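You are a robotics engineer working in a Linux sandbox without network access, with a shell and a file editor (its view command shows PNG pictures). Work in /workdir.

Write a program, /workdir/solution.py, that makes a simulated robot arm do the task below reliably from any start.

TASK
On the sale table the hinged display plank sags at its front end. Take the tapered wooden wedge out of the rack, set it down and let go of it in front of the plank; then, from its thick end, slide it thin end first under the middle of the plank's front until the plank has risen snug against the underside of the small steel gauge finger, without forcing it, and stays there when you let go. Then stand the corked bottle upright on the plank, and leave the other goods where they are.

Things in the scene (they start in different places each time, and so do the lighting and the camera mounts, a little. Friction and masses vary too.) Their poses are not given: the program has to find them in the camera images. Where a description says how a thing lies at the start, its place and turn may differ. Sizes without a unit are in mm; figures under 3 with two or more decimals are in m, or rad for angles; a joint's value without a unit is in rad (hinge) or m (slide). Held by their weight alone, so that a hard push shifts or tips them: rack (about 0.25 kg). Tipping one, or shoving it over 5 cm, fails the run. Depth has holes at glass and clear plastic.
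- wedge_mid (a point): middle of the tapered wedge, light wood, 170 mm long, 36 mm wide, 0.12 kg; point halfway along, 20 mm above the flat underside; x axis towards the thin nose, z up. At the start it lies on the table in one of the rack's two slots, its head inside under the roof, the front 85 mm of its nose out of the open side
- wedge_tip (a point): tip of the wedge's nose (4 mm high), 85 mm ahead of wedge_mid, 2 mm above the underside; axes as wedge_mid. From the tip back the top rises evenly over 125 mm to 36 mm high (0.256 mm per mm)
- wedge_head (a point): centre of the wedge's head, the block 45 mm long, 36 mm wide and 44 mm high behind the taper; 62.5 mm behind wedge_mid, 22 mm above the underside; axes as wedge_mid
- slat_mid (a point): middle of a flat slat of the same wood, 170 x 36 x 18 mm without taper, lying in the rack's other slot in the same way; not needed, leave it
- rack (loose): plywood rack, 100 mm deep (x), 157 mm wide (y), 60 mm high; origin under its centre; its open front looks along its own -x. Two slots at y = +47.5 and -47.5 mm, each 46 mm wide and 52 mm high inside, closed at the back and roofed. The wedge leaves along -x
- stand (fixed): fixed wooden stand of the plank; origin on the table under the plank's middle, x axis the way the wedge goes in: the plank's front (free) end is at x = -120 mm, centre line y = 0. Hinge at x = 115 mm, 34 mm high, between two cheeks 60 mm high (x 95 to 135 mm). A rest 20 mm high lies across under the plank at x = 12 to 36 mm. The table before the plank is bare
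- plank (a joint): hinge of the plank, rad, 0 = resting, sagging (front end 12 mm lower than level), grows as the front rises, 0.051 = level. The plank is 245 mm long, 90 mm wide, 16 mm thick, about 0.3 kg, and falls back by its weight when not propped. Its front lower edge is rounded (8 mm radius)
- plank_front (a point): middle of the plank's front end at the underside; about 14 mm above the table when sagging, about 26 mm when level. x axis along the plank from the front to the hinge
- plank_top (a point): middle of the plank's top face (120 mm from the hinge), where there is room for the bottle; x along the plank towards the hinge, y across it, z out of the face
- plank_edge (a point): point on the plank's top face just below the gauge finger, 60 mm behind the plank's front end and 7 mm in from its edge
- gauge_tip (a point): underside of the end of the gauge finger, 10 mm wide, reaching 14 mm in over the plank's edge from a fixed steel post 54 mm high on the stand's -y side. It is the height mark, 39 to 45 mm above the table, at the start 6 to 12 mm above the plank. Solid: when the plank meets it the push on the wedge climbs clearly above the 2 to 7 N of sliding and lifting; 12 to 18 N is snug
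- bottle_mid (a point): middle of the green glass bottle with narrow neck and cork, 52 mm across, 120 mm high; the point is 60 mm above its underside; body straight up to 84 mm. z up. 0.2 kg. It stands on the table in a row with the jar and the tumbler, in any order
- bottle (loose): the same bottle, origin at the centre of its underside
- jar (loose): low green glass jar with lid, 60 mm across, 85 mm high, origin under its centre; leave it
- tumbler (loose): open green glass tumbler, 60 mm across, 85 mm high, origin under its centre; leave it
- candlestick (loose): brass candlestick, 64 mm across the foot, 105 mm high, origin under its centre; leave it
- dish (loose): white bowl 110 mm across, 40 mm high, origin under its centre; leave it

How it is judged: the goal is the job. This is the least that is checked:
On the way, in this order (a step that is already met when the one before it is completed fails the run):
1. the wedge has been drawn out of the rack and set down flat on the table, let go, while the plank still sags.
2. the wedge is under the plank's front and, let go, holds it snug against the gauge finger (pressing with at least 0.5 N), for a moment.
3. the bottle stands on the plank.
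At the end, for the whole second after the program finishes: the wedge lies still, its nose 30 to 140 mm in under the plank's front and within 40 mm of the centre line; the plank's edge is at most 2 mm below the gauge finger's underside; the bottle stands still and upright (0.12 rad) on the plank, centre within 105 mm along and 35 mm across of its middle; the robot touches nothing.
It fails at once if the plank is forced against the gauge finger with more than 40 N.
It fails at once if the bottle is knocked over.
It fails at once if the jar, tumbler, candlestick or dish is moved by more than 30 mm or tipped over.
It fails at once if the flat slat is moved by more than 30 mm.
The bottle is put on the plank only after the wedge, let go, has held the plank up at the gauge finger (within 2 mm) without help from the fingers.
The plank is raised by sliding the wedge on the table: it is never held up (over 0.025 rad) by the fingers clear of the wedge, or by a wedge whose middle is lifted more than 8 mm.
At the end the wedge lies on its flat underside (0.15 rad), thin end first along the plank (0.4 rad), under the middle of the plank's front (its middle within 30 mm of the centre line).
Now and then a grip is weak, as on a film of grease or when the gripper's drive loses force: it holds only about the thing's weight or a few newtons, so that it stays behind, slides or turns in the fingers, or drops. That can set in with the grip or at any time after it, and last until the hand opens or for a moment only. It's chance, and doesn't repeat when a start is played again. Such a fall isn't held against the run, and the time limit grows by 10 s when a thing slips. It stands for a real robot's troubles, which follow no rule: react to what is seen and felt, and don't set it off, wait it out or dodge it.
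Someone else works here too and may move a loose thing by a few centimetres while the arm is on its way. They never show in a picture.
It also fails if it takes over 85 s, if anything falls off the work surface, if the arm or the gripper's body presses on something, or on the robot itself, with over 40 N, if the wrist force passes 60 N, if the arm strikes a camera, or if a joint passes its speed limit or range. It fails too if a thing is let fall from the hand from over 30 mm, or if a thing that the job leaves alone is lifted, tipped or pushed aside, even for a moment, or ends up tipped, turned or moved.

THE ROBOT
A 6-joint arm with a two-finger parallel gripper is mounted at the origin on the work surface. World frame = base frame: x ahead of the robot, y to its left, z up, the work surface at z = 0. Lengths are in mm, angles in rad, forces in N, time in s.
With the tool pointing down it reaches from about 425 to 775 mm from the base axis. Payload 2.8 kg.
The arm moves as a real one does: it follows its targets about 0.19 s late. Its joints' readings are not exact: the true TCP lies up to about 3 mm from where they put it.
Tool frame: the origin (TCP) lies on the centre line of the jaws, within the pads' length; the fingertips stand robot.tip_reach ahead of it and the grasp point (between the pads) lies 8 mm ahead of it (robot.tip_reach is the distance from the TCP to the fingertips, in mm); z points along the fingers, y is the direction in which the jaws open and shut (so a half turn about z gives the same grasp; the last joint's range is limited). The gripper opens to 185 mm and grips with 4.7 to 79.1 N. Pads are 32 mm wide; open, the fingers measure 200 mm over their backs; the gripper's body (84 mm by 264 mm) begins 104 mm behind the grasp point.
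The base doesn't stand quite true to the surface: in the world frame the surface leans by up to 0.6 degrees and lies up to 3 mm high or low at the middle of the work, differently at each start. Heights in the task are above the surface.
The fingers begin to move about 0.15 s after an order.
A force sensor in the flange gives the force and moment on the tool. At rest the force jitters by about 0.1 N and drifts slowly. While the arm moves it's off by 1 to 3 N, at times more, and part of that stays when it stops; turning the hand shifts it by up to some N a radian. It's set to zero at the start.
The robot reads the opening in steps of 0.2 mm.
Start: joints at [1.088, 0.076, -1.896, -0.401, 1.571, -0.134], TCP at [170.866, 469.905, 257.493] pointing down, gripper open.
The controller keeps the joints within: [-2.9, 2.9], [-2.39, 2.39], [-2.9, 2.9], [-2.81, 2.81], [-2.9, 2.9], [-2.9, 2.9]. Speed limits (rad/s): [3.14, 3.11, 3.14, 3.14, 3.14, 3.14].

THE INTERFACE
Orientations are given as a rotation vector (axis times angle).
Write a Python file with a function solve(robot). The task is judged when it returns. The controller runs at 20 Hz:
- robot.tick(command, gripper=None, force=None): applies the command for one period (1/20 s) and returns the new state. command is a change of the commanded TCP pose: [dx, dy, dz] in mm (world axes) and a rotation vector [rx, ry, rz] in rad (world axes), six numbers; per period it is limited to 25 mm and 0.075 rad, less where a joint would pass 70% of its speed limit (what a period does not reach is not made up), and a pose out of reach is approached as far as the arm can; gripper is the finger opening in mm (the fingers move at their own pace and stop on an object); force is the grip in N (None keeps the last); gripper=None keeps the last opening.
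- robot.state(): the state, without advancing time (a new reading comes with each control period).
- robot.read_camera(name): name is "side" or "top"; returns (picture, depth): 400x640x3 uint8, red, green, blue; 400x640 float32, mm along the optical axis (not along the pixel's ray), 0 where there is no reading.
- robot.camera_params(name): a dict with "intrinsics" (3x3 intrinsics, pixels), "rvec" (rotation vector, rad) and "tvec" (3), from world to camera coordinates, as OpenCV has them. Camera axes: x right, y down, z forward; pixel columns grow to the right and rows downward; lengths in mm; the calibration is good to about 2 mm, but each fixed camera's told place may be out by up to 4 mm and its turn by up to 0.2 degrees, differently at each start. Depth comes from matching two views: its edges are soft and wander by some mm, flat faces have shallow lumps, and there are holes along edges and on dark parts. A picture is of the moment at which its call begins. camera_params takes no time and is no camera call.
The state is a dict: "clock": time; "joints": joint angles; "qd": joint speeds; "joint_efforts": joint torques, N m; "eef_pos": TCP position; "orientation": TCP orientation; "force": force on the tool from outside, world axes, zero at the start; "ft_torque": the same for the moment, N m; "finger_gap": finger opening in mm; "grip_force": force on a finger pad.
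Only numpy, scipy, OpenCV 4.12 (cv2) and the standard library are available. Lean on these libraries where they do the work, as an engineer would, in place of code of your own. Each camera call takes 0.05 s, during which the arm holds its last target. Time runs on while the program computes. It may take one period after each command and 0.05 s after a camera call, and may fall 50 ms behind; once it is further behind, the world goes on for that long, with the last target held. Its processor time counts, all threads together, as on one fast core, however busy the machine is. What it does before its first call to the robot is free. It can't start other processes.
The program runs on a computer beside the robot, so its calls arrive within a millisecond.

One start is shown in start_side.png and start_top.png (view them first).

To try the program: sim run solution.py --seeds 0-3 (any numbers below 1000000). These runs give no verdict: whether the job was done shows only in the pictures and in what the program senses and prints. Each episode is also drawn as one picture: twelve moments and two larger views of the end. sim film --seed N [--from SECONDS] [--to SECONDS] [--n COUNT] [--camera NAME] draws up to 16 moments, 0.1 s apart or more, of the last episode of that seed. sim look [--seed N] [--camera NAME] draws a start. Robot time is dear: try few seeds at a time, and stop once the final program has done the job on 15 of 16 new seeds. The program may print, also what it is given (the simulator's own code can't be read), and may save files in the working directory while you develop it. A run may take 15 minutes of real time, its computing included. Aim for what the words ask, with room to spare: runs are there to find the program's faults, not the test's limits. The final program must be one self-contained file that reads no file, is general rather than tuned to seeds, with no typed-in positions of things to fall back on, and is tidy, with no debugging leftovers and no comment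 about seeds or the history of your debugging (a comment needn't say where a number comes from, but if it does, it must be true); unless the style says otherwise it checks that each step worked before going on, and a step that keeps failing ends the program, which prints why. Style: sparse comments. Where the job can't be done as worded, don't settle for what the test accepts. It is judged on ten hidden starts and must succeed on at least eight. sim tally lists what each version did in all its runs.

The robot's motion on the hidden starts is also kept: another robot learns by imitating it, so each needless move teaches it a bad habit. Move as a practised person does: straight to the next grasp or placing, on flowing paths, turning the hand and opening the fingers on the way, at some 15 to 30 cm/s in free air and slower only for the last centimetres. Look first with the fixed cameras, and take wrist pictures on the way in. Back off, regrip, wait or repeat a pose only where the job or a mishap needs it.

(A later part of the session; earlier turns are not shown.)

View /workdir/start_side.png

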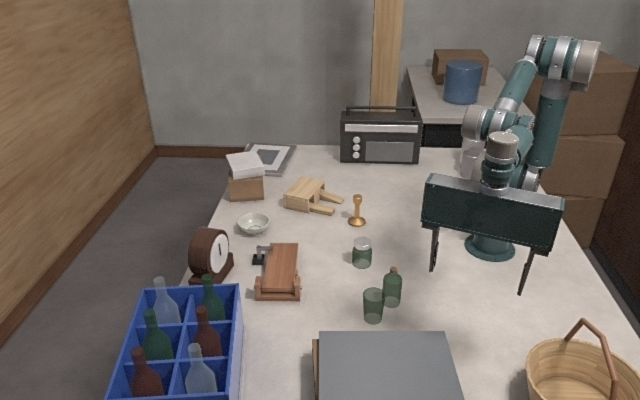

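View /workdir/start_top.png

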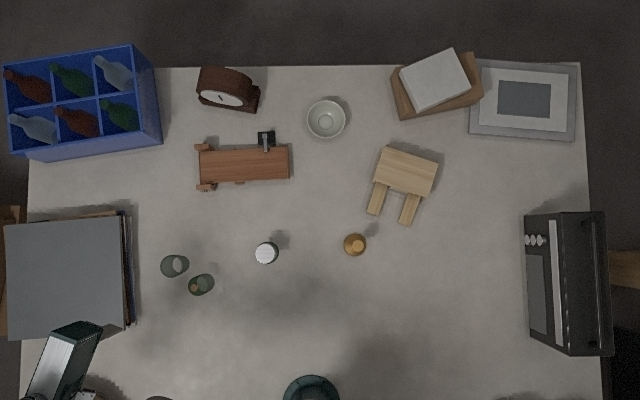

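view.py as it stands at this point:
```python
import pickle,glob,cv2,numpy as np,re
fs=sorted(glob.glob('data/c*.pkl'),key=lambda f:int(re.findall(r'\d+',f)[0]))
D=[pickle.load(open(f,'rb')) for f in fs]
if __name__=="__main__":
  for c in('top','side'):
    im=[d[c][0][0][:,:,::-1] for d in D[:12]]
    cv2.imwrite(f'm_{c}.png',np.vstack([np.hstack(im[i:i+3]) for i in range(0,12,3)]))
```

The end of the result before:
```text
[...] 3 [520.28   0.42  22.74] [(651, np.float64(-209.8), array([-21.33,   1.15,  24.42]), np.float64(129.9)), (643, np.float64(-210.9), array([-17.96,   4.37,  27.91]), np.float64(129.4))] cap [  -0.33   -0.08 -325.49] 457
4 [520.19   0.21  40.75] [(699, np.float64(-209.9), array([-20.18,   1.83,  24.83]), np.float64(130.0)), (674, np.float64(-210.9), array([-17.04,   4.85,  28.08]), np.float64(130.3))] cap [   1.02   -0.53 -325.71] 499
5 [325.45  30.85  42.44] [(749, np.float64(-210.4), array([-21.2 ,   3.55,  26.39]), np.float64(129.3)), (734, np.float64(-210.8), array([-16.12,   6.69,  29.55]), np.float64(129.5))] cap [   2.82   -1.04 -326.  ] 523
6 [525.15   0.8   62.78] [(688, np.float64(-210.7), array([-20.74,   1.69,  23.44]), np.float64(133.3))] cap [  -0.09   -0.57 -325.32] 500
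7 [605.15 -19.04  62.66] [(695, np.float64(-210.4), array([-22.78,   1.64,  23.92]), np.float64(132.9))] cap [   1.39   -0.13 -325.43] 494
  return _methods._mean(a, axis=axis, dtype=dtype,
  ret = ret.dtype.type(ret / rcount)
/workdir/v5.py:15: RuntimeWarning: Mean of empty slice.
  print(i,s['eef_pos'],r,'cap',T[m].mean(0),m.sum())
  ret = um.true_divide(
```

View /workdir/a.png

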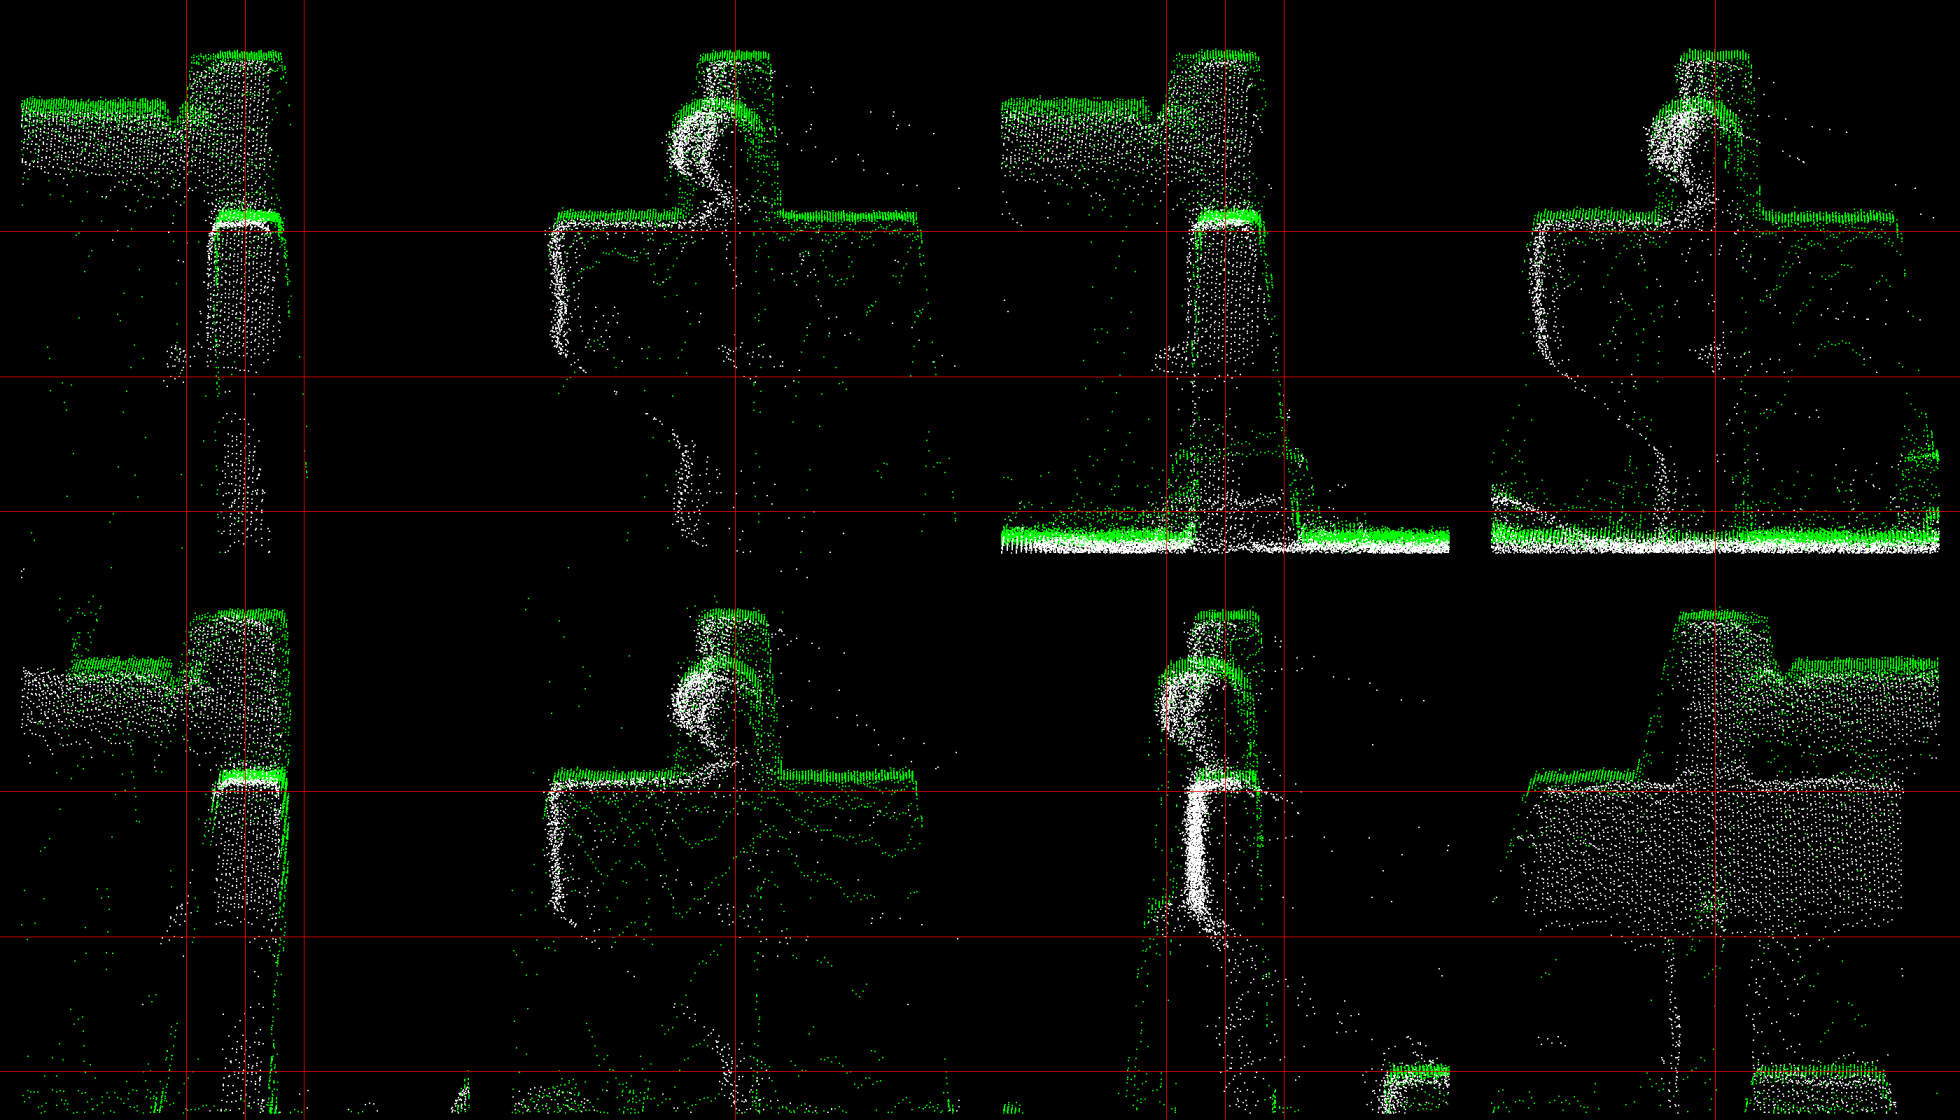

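```bash
cd /workdir; cat > p_see.py <<'E'
"""Wedge a sagging plank up to its gauge finger, then stand the bottle on it.

Scene coordinates are the top camera's world x, y and the height above the table.
Flat things have poses (x, y, yaw); the hand's pose is (x, y, height, yaw, pitch)
of its fingertips.
"""
from itertools import product

import cv2
import numpy as np
from scipy import ndimage
from scipy.interpolate import BSpline
from scipy.spatial.transform import Rotation

DT = 0.05


class Failure(Exception):
    pass


# ---------------------------------------------------------------- geometry

def wrap(a):
    return (a + np.pi) % (2 * np.pi) - np.pi


def heading(yaw):
    return np.array([np.cos(yaw), np.sin(yaw)])


def place(pose, pts):
    """Points given in the frame of pose (or of an array of poses), in the scene."""
    pose, pts = np.asarray(pose, float), np.asarray(pts, float)
    x, y, yaw = (pose[..., i].reshape(pose.shape[:-1] + (1,) * (pts.ndim - 1)) for i in range(3))
    c, s = np.cos(yaw), np.sin(yaw)
    out = np.empty(pose.shape[:-1] + pts.shape)
    out[..., 0] = x + c * pts[..., 0] - s * pts[..., 1]
    out[..., 1] = y + s * pts[..., 0] + c * pts[..., 1]
    out[..., 2:] = pts[..., 2:]
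    return out


def local(pose, pts):
    """Scene points in the frame of pose."""
    pts = np.array(pts, float)
    pts[..., :2] -= pose[:2]
    return place((0, 0, -pose[2]), pts)


def compose(pose, x, y=0.0, yaw=0.0):
    return np.r_[place(pose, (x, y)), pose[2] + yaw]


def block(x0, x1, y0, y1, z0, z1):
    return np.array(list(product((x0, x1), (y0, y1), (z0, z1))), float)


def disc(radius, z, n=16):
    a = np.linspace(0, 2 * np.pi, n, endpoint=False)
    return np.c_[radius * np.cos(a), radius * np.sin(a), np.full(n, z)]


def wedge_height(x):
    return np.where(x < -40, 44.0, 4 + 0.256 * (85 - x))


# Convex parts whose outlines are matched to the pictures.
RACK = [block(-50, 50, -78.5, 78.5, 0, 60)]
SLAT = [block(-85, 85, -18, 18, 0, 18)]
WEDGE = [np.r_[block(85, 85, -18, 18, 0, 4), block(-40, -40, -18, 18, 0, 36)],
         block(-85, -40, -18, 18, 0, 44)]
PLANK = [np.r_[block(-120, -120, -45, 45, 18, 30), block(125, 125, -45, 45, 26, 42)]]
CHEEKS = [block(95, 135, -62, 62, 0, 60)]
SLOT_Y = 47.5


def moved(parts, pose):
    return [place(pose, p) for p in parts]


# ---------------------------------------------------------------- pictures

class Camera:
    def __init__(self, params):
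        self.K = np.asarray(params["intrinsics"], float)
        self.R = cv2.Rodrigues(np.asarray(params["rvec"], float))[0]
        self.origin = -self.R.T @ np.asarray(params["tvec"], float)
        v, u = np.mgrid[:400, :640]
        pixels = np.dstack([u, v, np.ones_like(u)])
        self.rays = (pixels @ np.linalg.inv(self.K).T @ self.R).astype(np.float32)
        self.plane = np.zeros(3)

    def level(self, depth):
        """Fit the table's plane; from then on z is the height above it."""
        p = (self.origin + self.rays * depth[..., None])[::2, ::2].reshape(-1, 3)
        p = p[(abs(p[:, 2]) < 18) & (p[:, 0] > 200) & (np.hypot(p[:, 0], p[:, 1]) < 780)]
        a, keep = np.c_[p[:, :2], np.ones(len(p))], np.ones(len(p), bool)
        for tolerance in (10, 7, 6, 6):
            self.plane = np.linalg.lstsq(a[keep], p[keep, 2], rcond=None)[0]
            keep = abs(a @ self.plane - p[:, 2]) < tolerance
        shear = np.eye(3)
        shear[2, :2] = self.plane[:2]
        self.R = self.R @ shear
        self.origin[2] -= self.table(self.origin)
        self.rays[..., 2] -= self.rays[..., :2] @ self.plane[:2].astype(np.float32)

    def table(self, p):
        return self.plane[:2] @ p[:2] + self.plane[2]

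    def project(self, pts):
        q = (pts - self.origin) @ (self.K @ self.R).T
        return q[..., :2] / q[..., 2:]

    def at_height(self, uv, z):
        ray = np.linalg.solve(self.K @ self.R, [uv[0], uv[1], 1.0])
        return (self.origin + ray * (z - self.origin[2]) / ray[2])[:2]

    def silhouette(self, parts, grow=0):
        mask = np.zeros((400, 640), np.uint8)
        for part in parts:
            cv2.fillConvexPoly(mask, cv2.convexHull(np.int32(self.project(part) * 16)), 1, shift=4)
        return cv2.dilate(mask, np.ones((2 * grow + 1,) * 2, np.uint8)) > 0


class View:
    def __init__(self, camera, picture, depth):
        self.camera = camera
        self.seen = depth > 0
        self.points = camera.rays * depth[..., None] + camera.origin.astype(np.float32)
        self.height = np.where(self.seen, self.points[..., 2], np.float32(-99))
        bare = abs(self.height[::4, ::4]) < 5
        self.colour = picture / np.float32(np.median(picture[::4, ::4][bare], axis=0))
        self.wood = self.colour[..., 0] - self.colour[..., 2]
        self.unhidden = 1 - cv2.dilate(np.uint8(self.height > 75), np.ones((7, 7), np.uint8))

    def blobs(self, mask, least):
        """Pixel indices of the mask's connected pieces."""
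        _, labels, stats, _ = cv2.connectedComponentsWithStats(np.uint8(mask))
        for i, (u, v, w, h, area) in enumerate(stats):
            if i and area >= least:
                rows, cols = np.nonzero(labels[v:v + h, u:u + w] == i)
                yield rows + v, cols + u


def sample(image, uv):
    uv = np.float32(uv)
    return cv2.remap(image, uv[..., 0], uv[..., 1], cv2.INTER_LINEAR)


def outline(camera, parts, pose, others):
    """Points on the outline of a thing (in its frame) and their outward image normals."""
    points, normals = [], []
    for part in parts:
        uv = camera.project(place(pose, part))
        hull = cv2.convexHull(np.float32(uv), returnPoints=False).ravel()
        for i, j in zip(hull, np.roll(hull, -1)):
            edge = uv[j] - uv[i]
            length = np.hypot(*edge)
            n = int(length / 2.5)
            t = (np.arange(n)[:, None] + 0.5) / max(n, 1)
            points.append(part[i] + t * (part[j] - part[i]))
            normals.append(np.tile([edge[1] / length, -edge[0] / length], (n, 1)))
    points, normals = np.vstack(points), np.vstack(normals)
    covered = np.uint8(camera.silhouette(moved(parts, pose) + list(others)))
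    outside = camera.project(place(pose, points)) + 2.2 * normals
    free = sample(covered, outside[None])[0] == 0
    return points[free], normals[free]


def match(views, parts, pose, reach, turn, others=()):
    """Coarse-to-fine search for the pose whose outline lies on wood-coloured edges.

    Returns the pose and the share of the outline that is confirmed.
    """
    pose = np.array(pose, float)
    edges = [(v, *outline(v.camera, parts, pose, others)) for v in views]
    edges = [e for e in edges if len(e[1])]
    if not edges:
        return pose, 0.0

    def contrast(poses, width, stride):
        columns = []
        for view, points, normals in edges:
            uv = view.camera.project(place(poses, points[::stride]))
            step = width * normals[::stride]
            jump = sample(view.wood, uv - step) - sample(view.wood, uv + step)
            columns.append(np.clip(jump, -0.1, 0.45) * sample(view.unhidden, uv))
        return np.hstack(columns)

    step = min(5.0, reach / 2)
    span, turns = int(np.ceil(reach / step)), int(np.ceil(turn / (step / 70)))
    while step > 0.2:
        grid = np.mgrid[-span:span + 1, -span:span + 1, -turns:turns + 1].reshape(3, -1).T
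        poses = pose + grid * [step, step, step / 70]
        score = contrast(poses, np.clip(step / 2.5, 0.9, 2), 3 if span > 4 else 1).sum(1)
        pose = poses[np.argmax(score)]
        step, span, turns = step / 2.2, 2, min(turns, 2)
    return pose, float(np.mean(contrast(pose[None], 1.5, 1) > 0.08))


def rectangle(xy):
    """Pose along the long side, length and width of the least rectangle round the points."""
    (x, y), (a, b), angle = cv2.minAreaRect(np.float32(xy))
    return np.array([x, y, np.radians(angle + 90 * (b > a))]), max(a, b), min(a, b)


def wooden_tops(view, low, high, least):
    mask = np.uint8((view.height > low) & (view.height < high) & (view.wood > 0.08))
    mask = cv2.morphologyEx(mask, cv2.MORPH_CLOSE, np.ones((2, 2), np.uint8))
    mask = cv2.morphologyEx(mask, cv2.MORPH_OPEN, np.ones((5, 5), np.uint8))
    for blob in view.blobs((mask > 0) & view.seen, least):
        yield view.points[blob]


def median_height(view, pose, xs, ys, z):
    uv = view.camera.project(place(pose, [(x, y, z) for x in xs for y in ys]))
    u, v = np.clip(np.rint(uv).astype(int), 0, [639, 399]).T
    return float(np.median(view.height[v, u]))


def find_stand(view):
    found = []
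    for p in wooden_tops(view, 23, 50, 1200):
        pose, length, width = rectangle(p[:, :2])
        if np.polyfit(local(pose, p)[:, 0], p[:, 2], 1)[0] < 0:
            pose[2] += np.pi
        found.append((abs(length - 245) + abs(width - 90), compose(pose, 120 - length / 2)))
    if not found or min(f[0] for f in found) > 70:
        raise Failure("the plank is not in the picture")
    pose = min(found, key=lambda f: f[0])[1]
    for reach in (20, 3):
        pose, _ = match([view], PLANK, pose, reach, reach / 150, moved(CHEEKS, pose))
    return np.r_[pose[:2], wrap(pose[2])]


def find_rack(view):
    """Pose of the rack and the y of the slot that holds the wedge."""
    found = []
    for p in wooden_tops(view, 50, 70, 1000):
        pose, length, width = rectangle(p[:, :2])
        found.append((abs(length - 157) + abs(width - 100), compose(pose, 0, 0, np.pi / 2)))
    if not found or min(f[0] for f in found) > 40:
        raise Failure("the rack is not in the picture")
    pose = min(found, key=lambda f: f[0])[1]

    def nose(pose, x, y):
        return median_height(view, pose, x + np.arange(-9, 10, 3), y + np.arange(-9, 10, 3), 15)

    pose = max((pose, compose(pose, 0, 0, np.pi)),
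               key=lambda p: min(nose(p, -80, y) for y in (SLOT_Y, -SLOT_Y)))
    slot = max((SLOT_Y, -SLOT_Y), key=lambda y: nose(pose, -70, y) - 2 * nose(pose, -120, y))
    return np.r_[pose[:2], wrap(pose[2])], slot


def find_goods(view):
    """Places of the bottle, jar, tumbler and candlestick, as far as they are in sight."""
    camera, goods = view.camera, {}
    red, green, blue = (view.colour[..., i] for i in range(3))
    glass = ~view.seen & (green > 1.06 * red) & (green > 1.03 * blue)
    for rows, cols in view.blobs((view.height > 74) & (view.height < 132), 14):
        if len(rows) > 700:
            continue
        p = view.points[rows, cols]
        top = np.percentile(p[:, 2], 70)
        p = p[p[:, 2] > top - 7]
        centre = p[:, :2].mean(0)
        size = 4 * np.sqrt(p[:, :2].var(0).mean())
        near = np.s_[max(rows.min() - 4, 0):rows.max() + 5, max(cols.min() - 4, 0):cols.max() + 5]
        if np.hypot(*centre) > 800 or view.height[near].max() > 140:
            continue
        warm = np.median(view.wood[rows, cols]) > 0.07
        if warm and top > 113 and size < 28 and glass[near].sum() > 15:
            goods["bottle"] = centre
        elif warm and 98 < top < 113 and 16 < size < 38:
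            goods["candlestick"] = centre
        elif 78 < top < 93 and 42 < size < 68:
            goods["jar"] = centre
    known = [place((*goods[n], 0), np.r_[disc(30, 0), disc(30, 90), disc(12, 120)])
             for n in ("bottle", "jar") if n in goods]
    glass &= ~camera.silhouette(known, 1)
    for rows, cols in view.blobs(cv2.dilate(np.uint8(glass), np.ones((3, 3), np.uint8)), 120):
        (u, v), sides, _ = cv2.minAreaRect(np.float32(np.c_[cols, rows]))
        centre = camera.at_height((u, v), 45)
        across = min(sides) * camera.origin[2] / camera.K[0, 0]
        if np.hypot(*centre) < 750 and 58 < across < 80 and len(known) == 2:
            goods["tumbler"] = centre
    return goods
E
cat > t1.py <<'E'
from view import *
from p_see import *
import time
np.set_printoptions(precision=2,suppress=True,linewidth=200)
out=[]
for i,d in enumerate(D):
    t=time.process_time()
    cam=Camera(d['top_p']);cam.level(d['top'][0][1]);res=[]
    for k in range(3):
        v=View(cam,*d['top'][k])
        st=find_stand(v);rk,slot=find_rack(v);g=find_goods(v)
        w=compose(rk,-50,slot,np.pi);sl=compose(rk,-50,-slot,np.pi)
        rk,q=match([v],RACK,rk,6,.04,moved(WEDGE,w)+moved(SLAT,sl))
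        w,q2=match([v],WEDGE,compose(rk,-50,slot,np.pi),8,.04,moved(RACK,rk))
        sl,q3=match([v],SLAT,compose(rk,-50,-slot,np.pi),8,.04,moved(RACK,rk))
        res.append(np.r_[st,rk,w,g['bottle']]*[1,1,100,1,1,100,1,1,100,1,1])
    print(i,'stand',st,'rack',rk,slot,'wedge in rack',local(rk,w[:2]),wrap(w[2]-rk[2]-np.pi).round(3),'slat',local(rk,sl[:2]),wrap(sl[2]-rk[2]-np.pi).round(3),np.round([q,q2,q3],2))
    print('     ',{k:x.round() for k,x in g.items()},'candle rel tip',local(compose(w,85),g['candlestick']).round(),'rel slat',local(compose(sl,85),g['candlestick']).round());print('      ptp',np.ptp(res,axis=0),round(time.process_time()-t,2))
    im=cv2.resize(d['top'][2][0][:,:,::-1],None,fx=3,fy=3,interpolation=cv2.INTER_CUBIC)
    for parts in (moved(PLANK,st),moved(RACK,rk),moved(WEDGE,w),[place((*x,0),disc(30,0)) for x in g.values()]):
        for p in parts:cv2.polylines(im,[cv2.convexHull(np.int32((cam.project(p)*3+1)*16))],True,(0,255,0),1,cv2.LINE_AA,4)
    out.append(im[380:950,450:1450])
cv2.imwrite('a.png',np.vstack([np.hstack(out[i:i+2]) for i in (0,4,10)]))
E
OMP_NUM_THREADS=1 python3 t1.py
```

View /workdir/a.png

```text
Traceback (most recent call last):
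  File "/workdir/t1.py", line 11, in <module>
    st=find_stand(v);rk,slot=find_rack(v);g=find_goods(v)
  File "/workdir/p_see.py", line 225, in find_stand
    pose, length, width = rectangle(p[:, :2])
                          ~~~~~~~~~^^^^^^^^^^
  File "/workdir/p_see.py", line 204, in rectangle
    (x, y), (a, b), angle = cv2.minAreaRect(np.float32(xy))
                            ~~~~~~~~~~~~~~~^^^^^^^^^^^^^^^^
cv2.error: OpenCV(4.12.0) /io/opencv/modules/imgproc/src/convhull.cpp:143: error: (-215:Assertion failed) total >= 0 && (depth == CV_32F || depth == CV_32S) in function 'convexHull'
```

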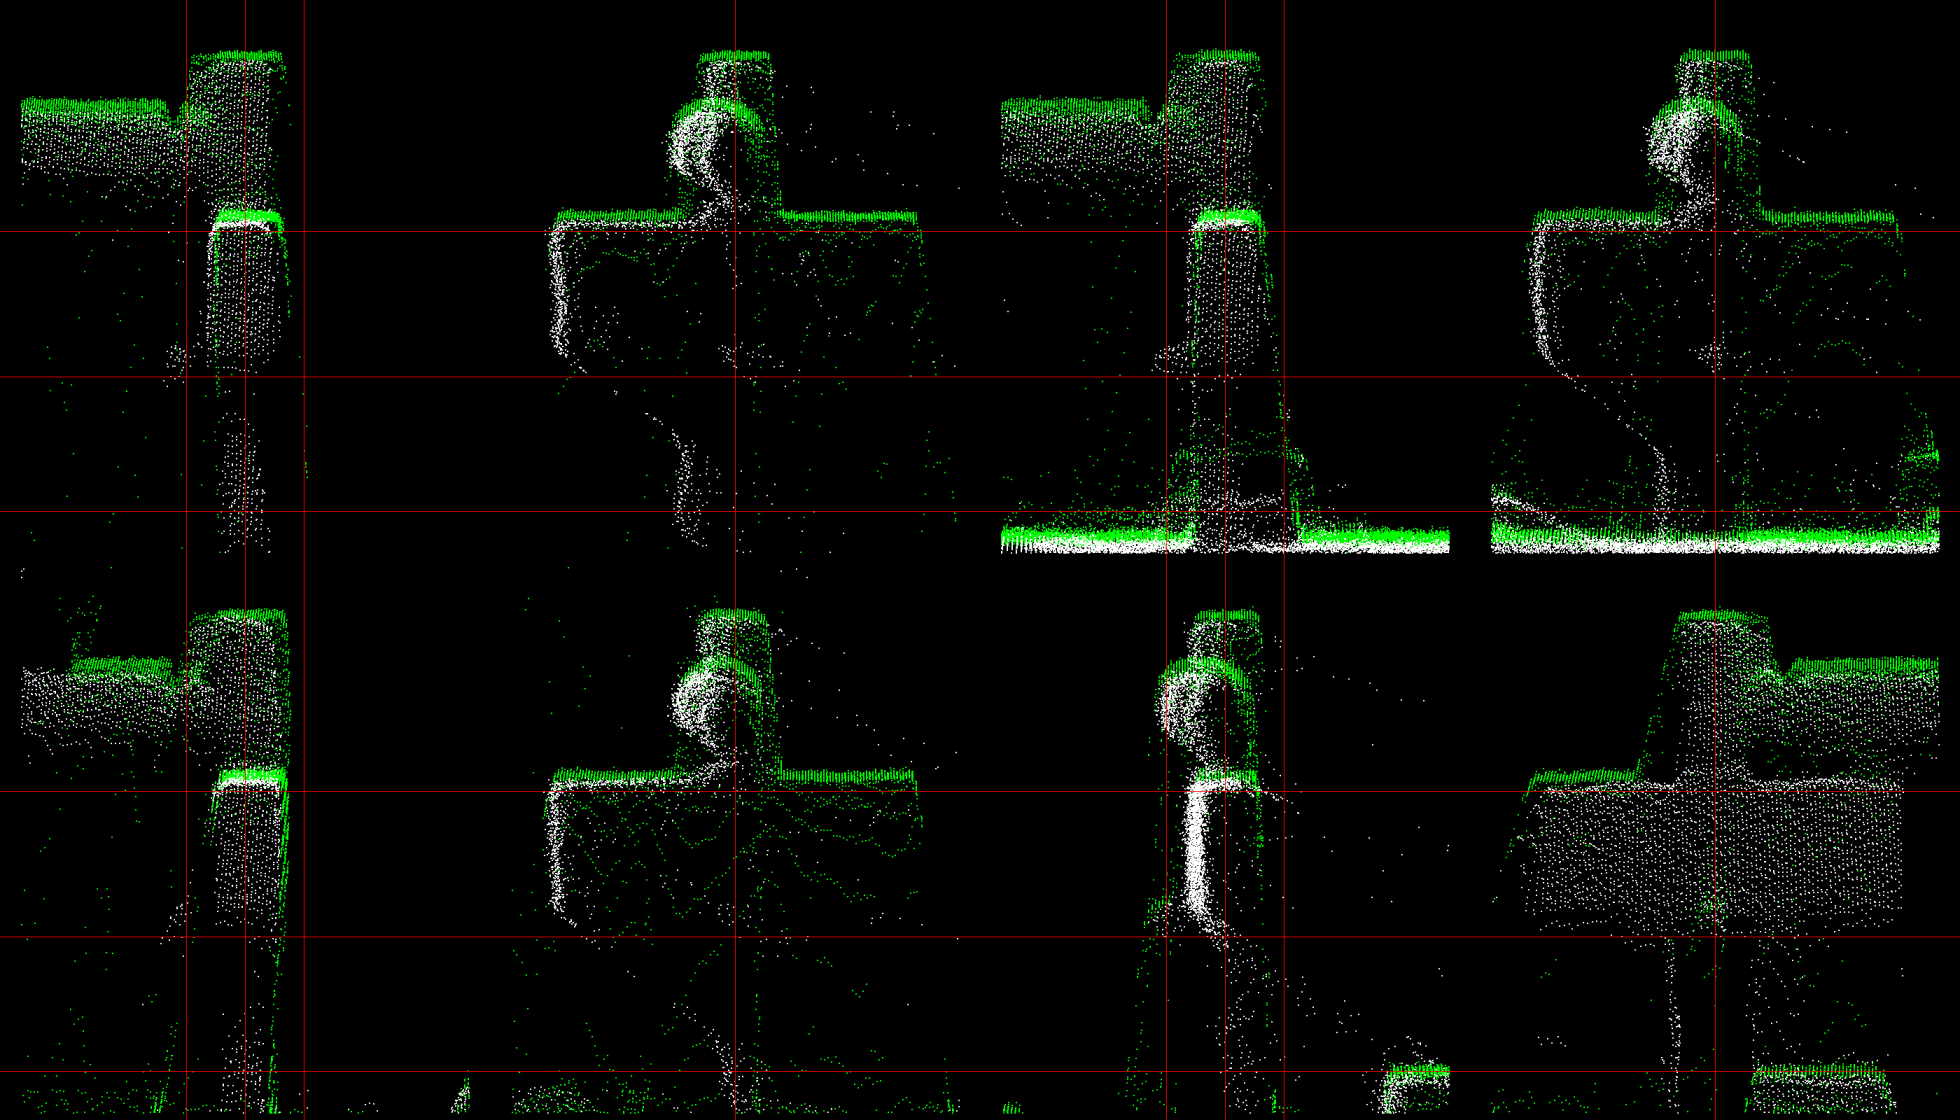

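```bash
cd /workdir; sed -i 's/cv2.minAreaRect(np.float32(xy))/cv2.minAreaRect(np.array(xy, np.float32))/' p_see.py; OMP_NUM_THREADS=1 python3 t1.py
```

View /workdir/a.png

```text
0 stand [545.47 248.54   1.38] rack [ 536.78 -213.56    0.07] -47.5 wedge in rack [-51.83 -45.19] -0.014 slat [-50.73  48.91] -0.012 [0.92 1.   1.  ]
      {'jar': array([418., 297.], dtype=float32), 'bottle': array([369., 226.], dtype=float32), 'candlestick': array([ 335., -187.], dtype=float32), 'tumbler': array([296., 332.])} candle rel tip [ 64. -83.] rel slat [64. 10.]
      ptp [0.29 0.24 1.   0.59 0.61 0.59 0.12 0.65 2.47 0.16 0.5 ] 1.01
1 stand [613.57 286.79   1.75] rack [ 545.88 -266.37    0.19] 47.5 wedge in rack [-49.56  47.41] 0.02 slat [-50.9  -47.78] 0.014 [0.98 1.   1.  ]
      {'bottle': array([419., 163.], dtype=float32), 'jar': array([382., 297.], dtype=float32), 'candlestick': array([ 384., -132.], dtype=float32)} candle rel tip [  -4. -118.] rel slat [  -6. -212.]
      ptp [0.53 0.27 0.39 0.85 0.47 0.65 1.48 0.66 2.96 0.07 0.29] 0.63
2 stand [569.18 236.93   1.6 ] rack [ 617.47 -375.96   -0.3 ] 47.5 wedge in rack [-50.79  47.26] -0.017 slat [-51.91 -46.2 ] 0.014 [0.97 1.   1.  ]
      {'bottle': array([458., 244.], dtype=float32), 'jar': array([447., 147.], dtype=float32), 'candlestick': array([ 395., -190.], dtype=float32), 'tumbler': array([520., -39.])} candle rel tip [133. -61.] rel slat [ 129. -161.]
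      ptp [0.17 0.13 0.26 0.3  0.56 0.48 0.39 1.02 1.84 0.27 0.34] 0.62
3 stand [584.52 262.9    1.48] rack [ 571.16 -190.81   -0.06] -47.5 wedge in rack [-51.06 -46.36] 0.005 slat [-51.81  47.39] -0.014 [0.97 1.   1.  ]
      {'jar': array([419., 354.], dtype=float32), 'bottle': array([424., 146.], dtype=float32), 'candlestick': array([ 373., -116.], dtype=float32)} candle rel tip [  66. -109.] rel slat [ 66. -13.]
      ptp [0.49 1.06 0.89 0.34 0.18 0.87 0.79 1.03 1.94 0.14 0.18] 0.34
4 stand [594.95 124.64   1.4 ] rack [ 540.94 -223.85    0.08] 47.5 wedge in rack [-52.64  47.7 ] 0.0 slat [-51.85 -46.91] 0.006 [0.97 1.   1.  ]
      {'bottle': array([449.,  17.], dtype=float32), 'jar': array([413., 222.], dtype=float32), 'candlestick': array([ 349., -141.], dtype=float32), 'tumbler': array([399., 337.])} candle rel tip [ 47. -49.] rel slat [  47. -145.]
      ptp [0.31 0.67 0.31 0.55 0.28 0.59 1.97 0.28 0.46 0.19 0.1 ] 0.39
5 stand [509.5  184.99   1.41] rack [ 510.77 -274.69   -0.21] -47.5 wedge in rack [-49.11 -46.92] 0.005 slat [-48.65  46.95] -0.012 [0.95 1.   1.  ]
      {'jar': array([370., 143.], dtype=float32), 'bottle': array([379., 239.], dtype=float32), 'candlestick': array([ 375., -115.], dtype=float32)} candle rel tip [  32. -175.] rel slat [ 34. -79.]
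      ptp [0.27 0.09 0.65 0.1  1.17 1.5  1.34 0.83 2.5  0.19 0.41] 0.3
6 stand [656.55 116.36   1.67] rack [ 538.13 -296.17   -0.52] -47.5 wedge in rack [-54.94 -46.14] -0.017 slat [-55.05  48.28] 0.014 [0.89 1.   1.  ]
      {'jar': array([402., 211.], dtype=float32), 'bottle': array([413., 345.], dtype=float32), 'candlestick': array([ 341., -228.], dtype=float32)} candle rel tip [65. -6.] rel slat [66. 84.]
      ptp [0.45 0.26 0.22 0.21 0.47 0.42 1.06 0.98 1.3  0.24 1.11] 0.4
7 stand [627.69 197.43   1.52] rack [ 556.96 -408.19    0.29] -47.5 wedge in rack [-50.87 -49.14] -0.021 slat [-50.73  46.6 ] -0.009 [0.96 1.   1.  ]
      {'jar': array([406., 203.], dtype=float32), 'candlestick': array([ 417., -148.], dtype=float32), 'bottle': array([416., 121.], dtype=float32), 'tumbler': array([433., 343.])} candle rel tip [ -68. -338.] rel slat [ -73. -242.]
      ptp [0.32 0.32 0.47 0.26 0.33 0.83 0.87 1.02 1.71 0.25 0.09] 0.32
8 stand [578.15  96.05   1.46] rack [ 650.3  -245.85   -0.08] 47.5 wedge in rack [-51.04  49.98] 0.025 slat [-53.7  -45.98] 0.006 [0.92 1.   1.  ]
      {'bottle': array([459.,  10.], dtype=float32), 'candlestick': array([ 428., -169.], dtype=float32), 'jar': array([381., 326.], dtype=float32)} candle rel tip [ 92. -13.] rel slat [  89. -106.]
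      ptp [0.31 0.5  0.18 0.54 1.11 0.6  0.43 1.52 2.82 0.04 0.13] 0.41
9 stand [618.19 100.25   1.68] rack [ 553.51 -347.88   -0.17] 47.5 wedge in rack [-52.39  46.32] -0.005 slat [-51.87 -47.82] 0.026 [0.97 1.   1.  ]
      {'jar': array([443., 325.], dtype=float32), 'bottle': array([454., 163.], dtype=float32), 'candlestick': array([ 369., -198.], dtype=float32), 'tumbler': array([399., 253.])} candle rel tip [ 70. -69.] rel slat [  66. -168.]
      ptp [0.05 0.47 0.38 0.81 0.31 0.69 0.49 1.12 2.13 0.   0.03] 0.36
10 stand [655.53  67.4    1.42] rack [ 620.29 -301.13   -0.35] 47.5 wedge in rack [-53.5   49.42] -0.009 slat [-50.31 -45.29] 0.006 [0.89 1.   1.  ]
      {'jar': array([430., 286.], dtype=float32), 'bottle': array([363., 221.], dtype=float32), 'candlestick': array([ 332., -147.], dtype=float32)} candle rel tip [185.   6.] rel slat [187. -93.]
      ptp [0.38 0.69 0.16 0.26 0.53 0.98 0.32 0.41 0.71 0.41 0.62] 0.33
11 stand [524.53  71.37   1.38] rack [ 572.09 -199.66    0.08] 47.5 wedge in rack [-52.12  48.43] 0.017 slat [-51.65 -47.36] 0.012 [0.97 1.   1.  ]
      {'jar': array([424., 208.], dtype=float32), 'candlestick': array([ 346., -156.], dtype=float32), 'bottle': array([304., 370.], dtype=float32)} candle rel tip [ 84. -17.] rel slat [  83. -112.]
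      ptp [0.22 0.23 0.27 0.28 0.25 0.05 1.48 0.56 0.05 0.63 0.74] 0.2
12 stand [576.54 233.91   1.47] rack [ 632.75 -197.48   -0.07] -47.5 wedge in rack [-50.71 -46.18] 0.009 slat [-49.59  47.08] -0.012 [0.94 1.   1.  ]
      {'jar': array([424., 265.], dtype=float32), 'bottle': array([429., 163.], dtype=float32), 'candlestick': array([ 384., -160.], dtype=float32), 'tumbler': array([350., 350.])} candle rel tip [114. -67.] rel slat [116.  30.]
      ptp [0.46 1.1  0.42 0.78 0.93 0.06 0.7  2.27 3.98 0.27 0.15] 0.27
13 stand [558.18  81.44   1.44] rack [ 600.17 -362.22    0.24] -47.5 wedge in rack [-49.32 -48.9 ] 0.014 slat [-51.   46.9] 0.031 [0.77 1.   1.  ]
      {'bottle': array([505., 316.], dtype=float32), 'jar': array([450., 151.], dtype=float32), 'candlestick': array([ 343., -176.], dtype=float32), 'tumbler': array([431., 266.])} candle rel tip [  67. -294.] rel slat [  63. -200.]
      ptp [0.11 0.12 0.27 0.84 0.79 0.84 0.69 1.08 2.1  0.47 0.98] 0.22
```

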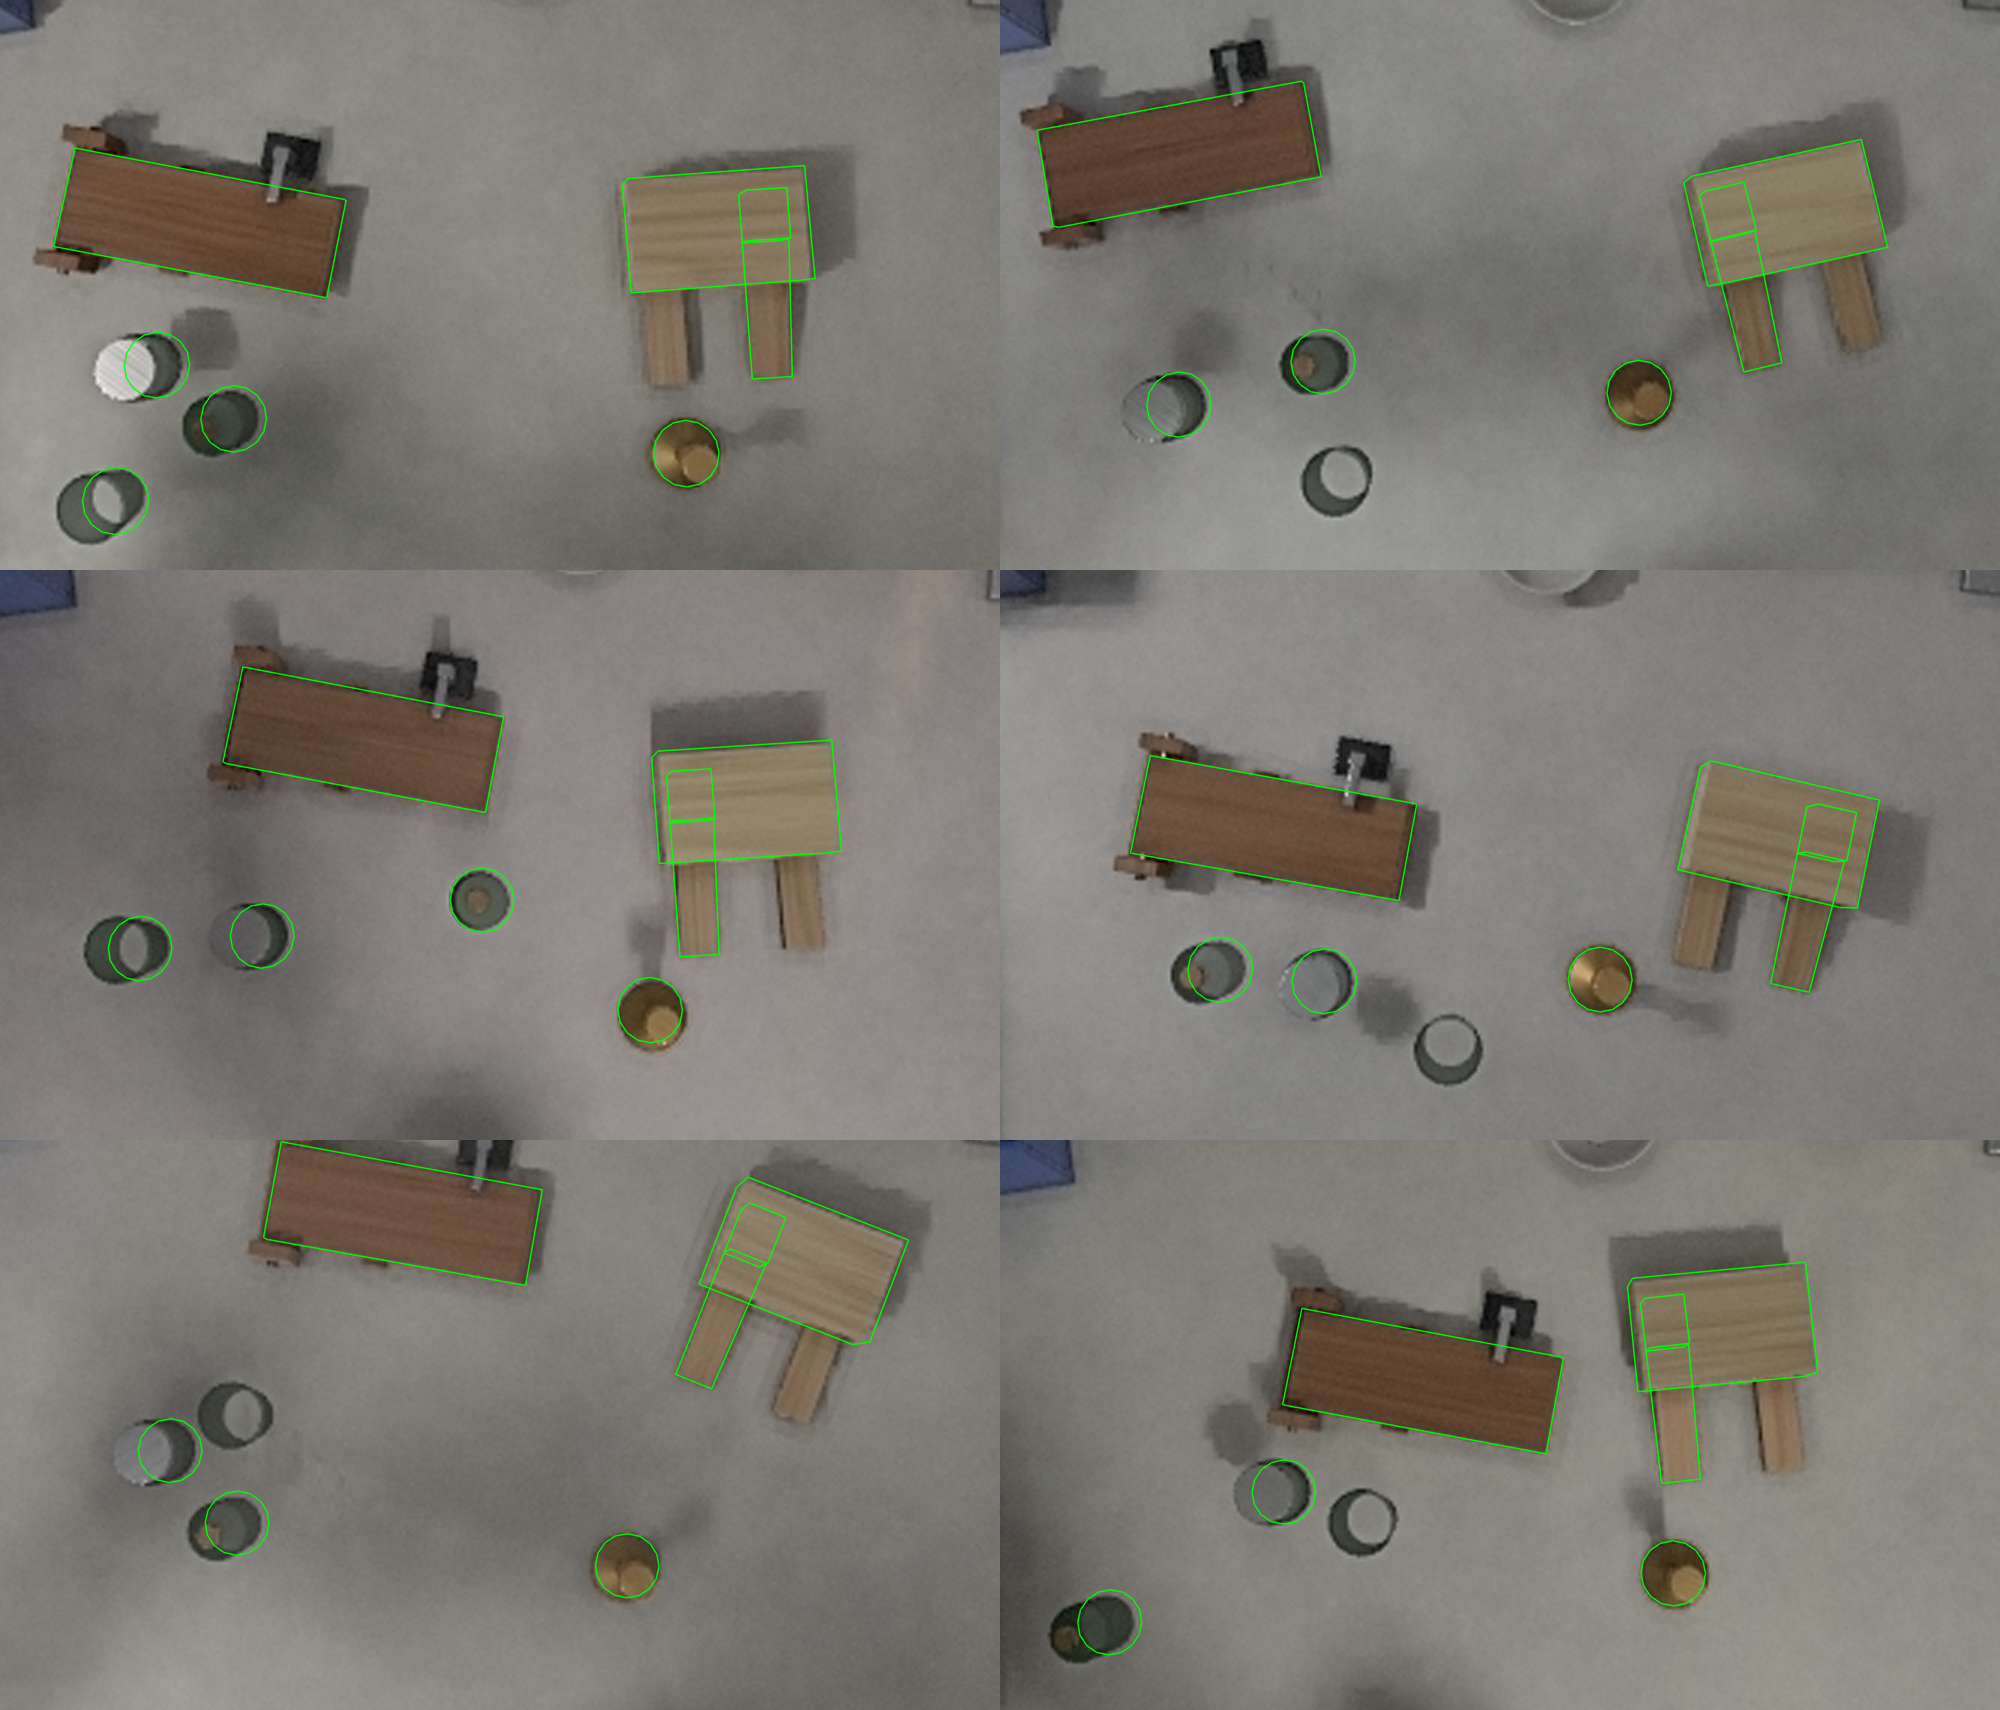

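```bash
cd /workdir; cat > t2.py <<'E'
from view import *
from p_see import *
out=[];o2=[]
for i in (0,2,4,11,9):
    d=D[i];top=Camera(d['top_p']);top.level(d['top'][0][1]);g=find_goods(View(top,*d['top'][0]))
    cam=Camera(d['side_p']);cam.level(d['side'][0][1]);im=np.mean([x[0] for x in d['side']],0).astype('u1')[:,:,::-1]
    for n,o in(('candlestick',out),('bottle',o2)):
        x,z=np.meshgrid(np.arange(45,-45,-.25),np.arange(130,-30,-.25))
        uv=cam.project(np.dstack([g[n][0]+x,g[n][1]+0*x,z])).astype('f4')
        r=cv2.remap(im,uv[...,0],uv[...,1],cv2.INTER_CUBIC)
        for zz in range(0,130,10):r[(130-zz)*4,::6]=(255,0,0)
        for xx in range(-40,41,10):r[::6,(45-xx)*4]=(255,0,0)
        o.append(r)
cv2.imwrite('a.png',np.vstack([np.hstack(out),np.hstack(o2)]))
# radial height profile of the candlestick from the top camera
R=[];
for d in D:
    top=Camera(d['top_p']);top.level(d['top'][0][1])
    for k in range(3):
        v=View(top,*d['top'][k]);c=find_goods(v)['candlestick'];p=v.points[v.seen];q=p[:,:2]-c;u=top.origin[:2]-c;u/=np.hypot(*u)
        m=(np.hypot(*q.T)<45)&(q@u>.8*np.hypot(*q.T))&(p[:,2]<60);R.append(np.c_[np.hypot(*q[m].T),p[m,2]])
R=np.vstack(R)
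for r in range(6,42,3):print(r,np.percentile(R[abs(R[:,0]-r)<1.5,1],[25,50]).round(1) if (abs(R[:,0]-r)<1.5).any() else '')
E
python3 t2.py
```

View /workdir/a.png

```text
6 [26.3 26.9]
9 [23.9 29.7]
12 [17.9 21.9]
15 [14.6 16.8]
18 [12.3 14.7]
21 [10.3 12.4]
24 [ 8.2 10.4]
27 [5.  7.8]
30 [1.9 4.4]
33 [-0.4  1.6]
36 [-1.7  0.1]
39 [-1.8  0. ]
```

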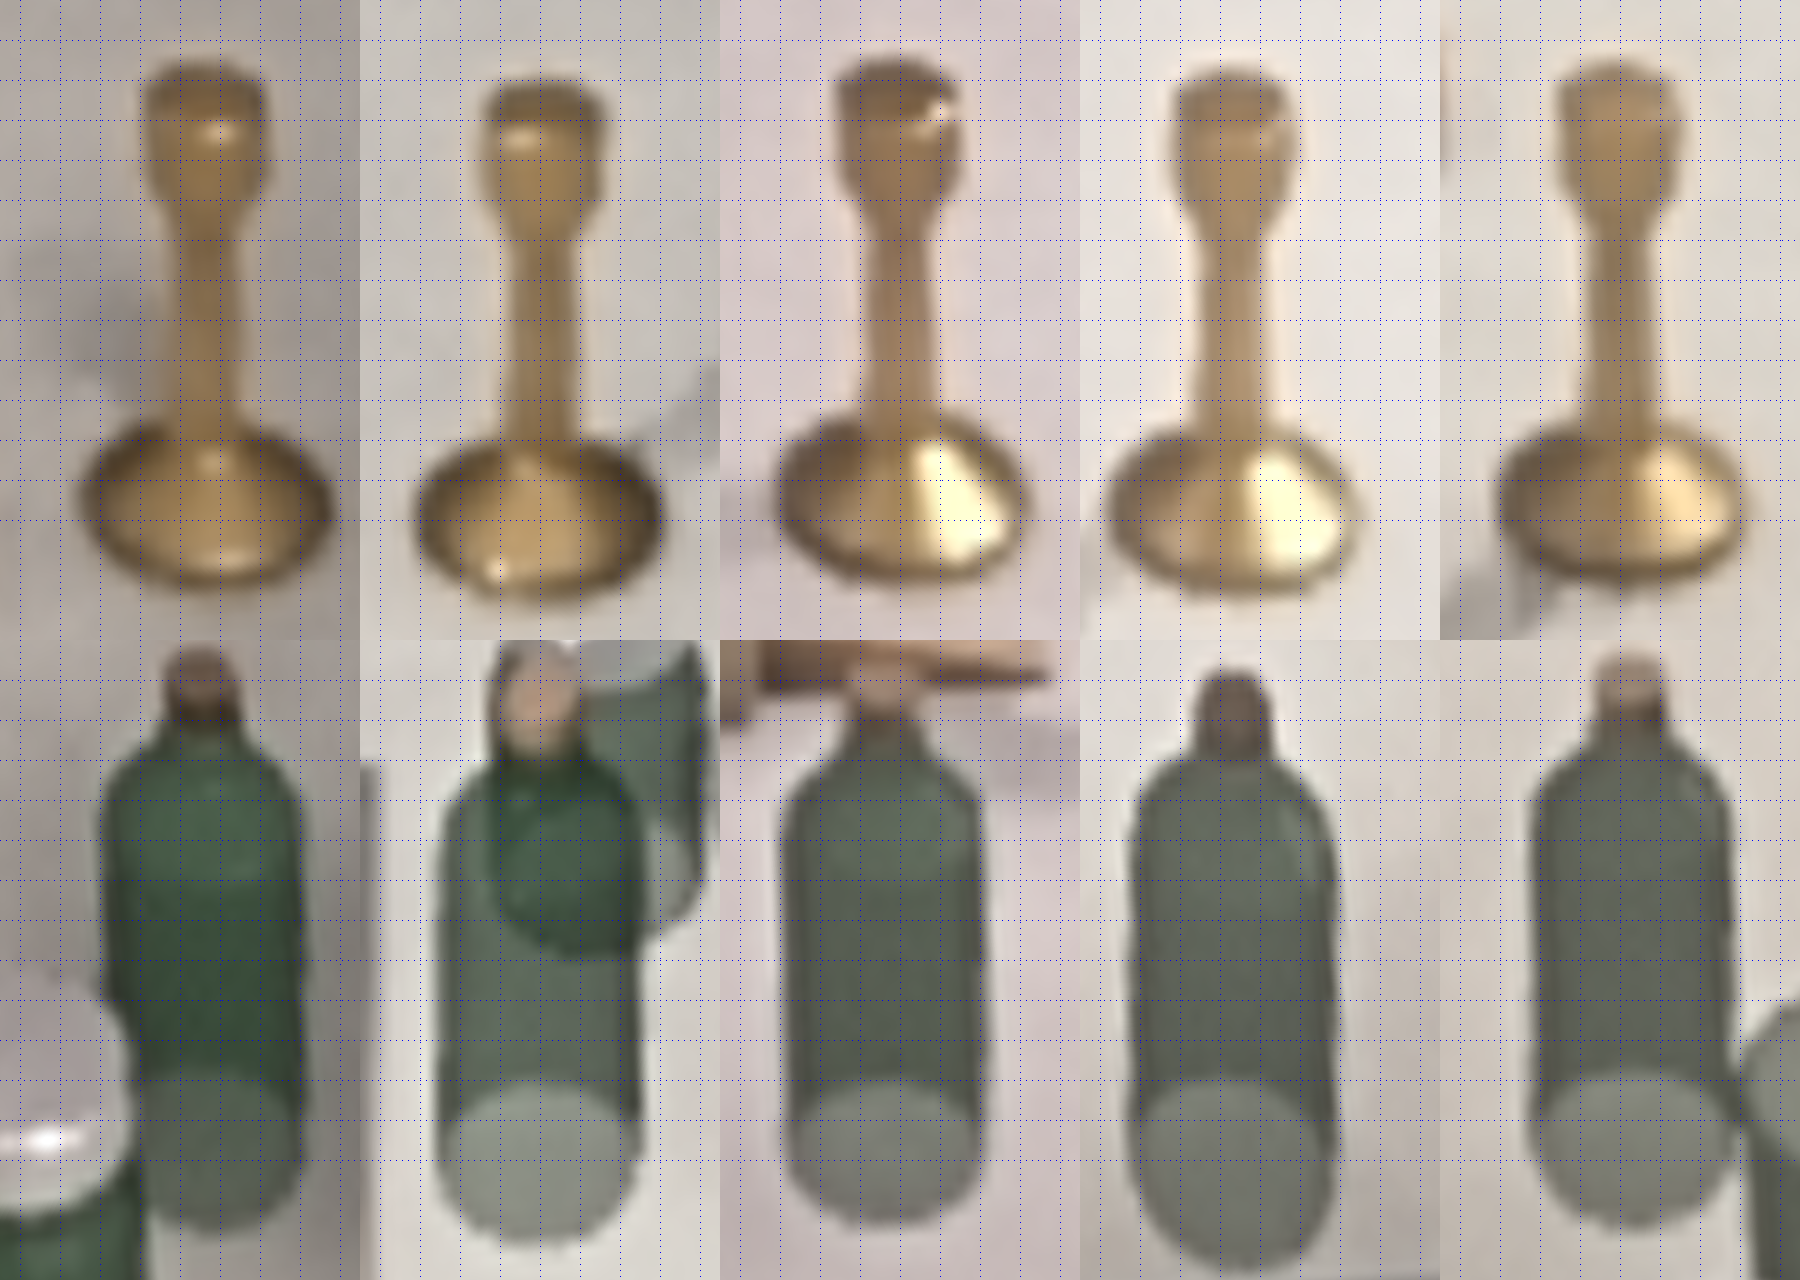

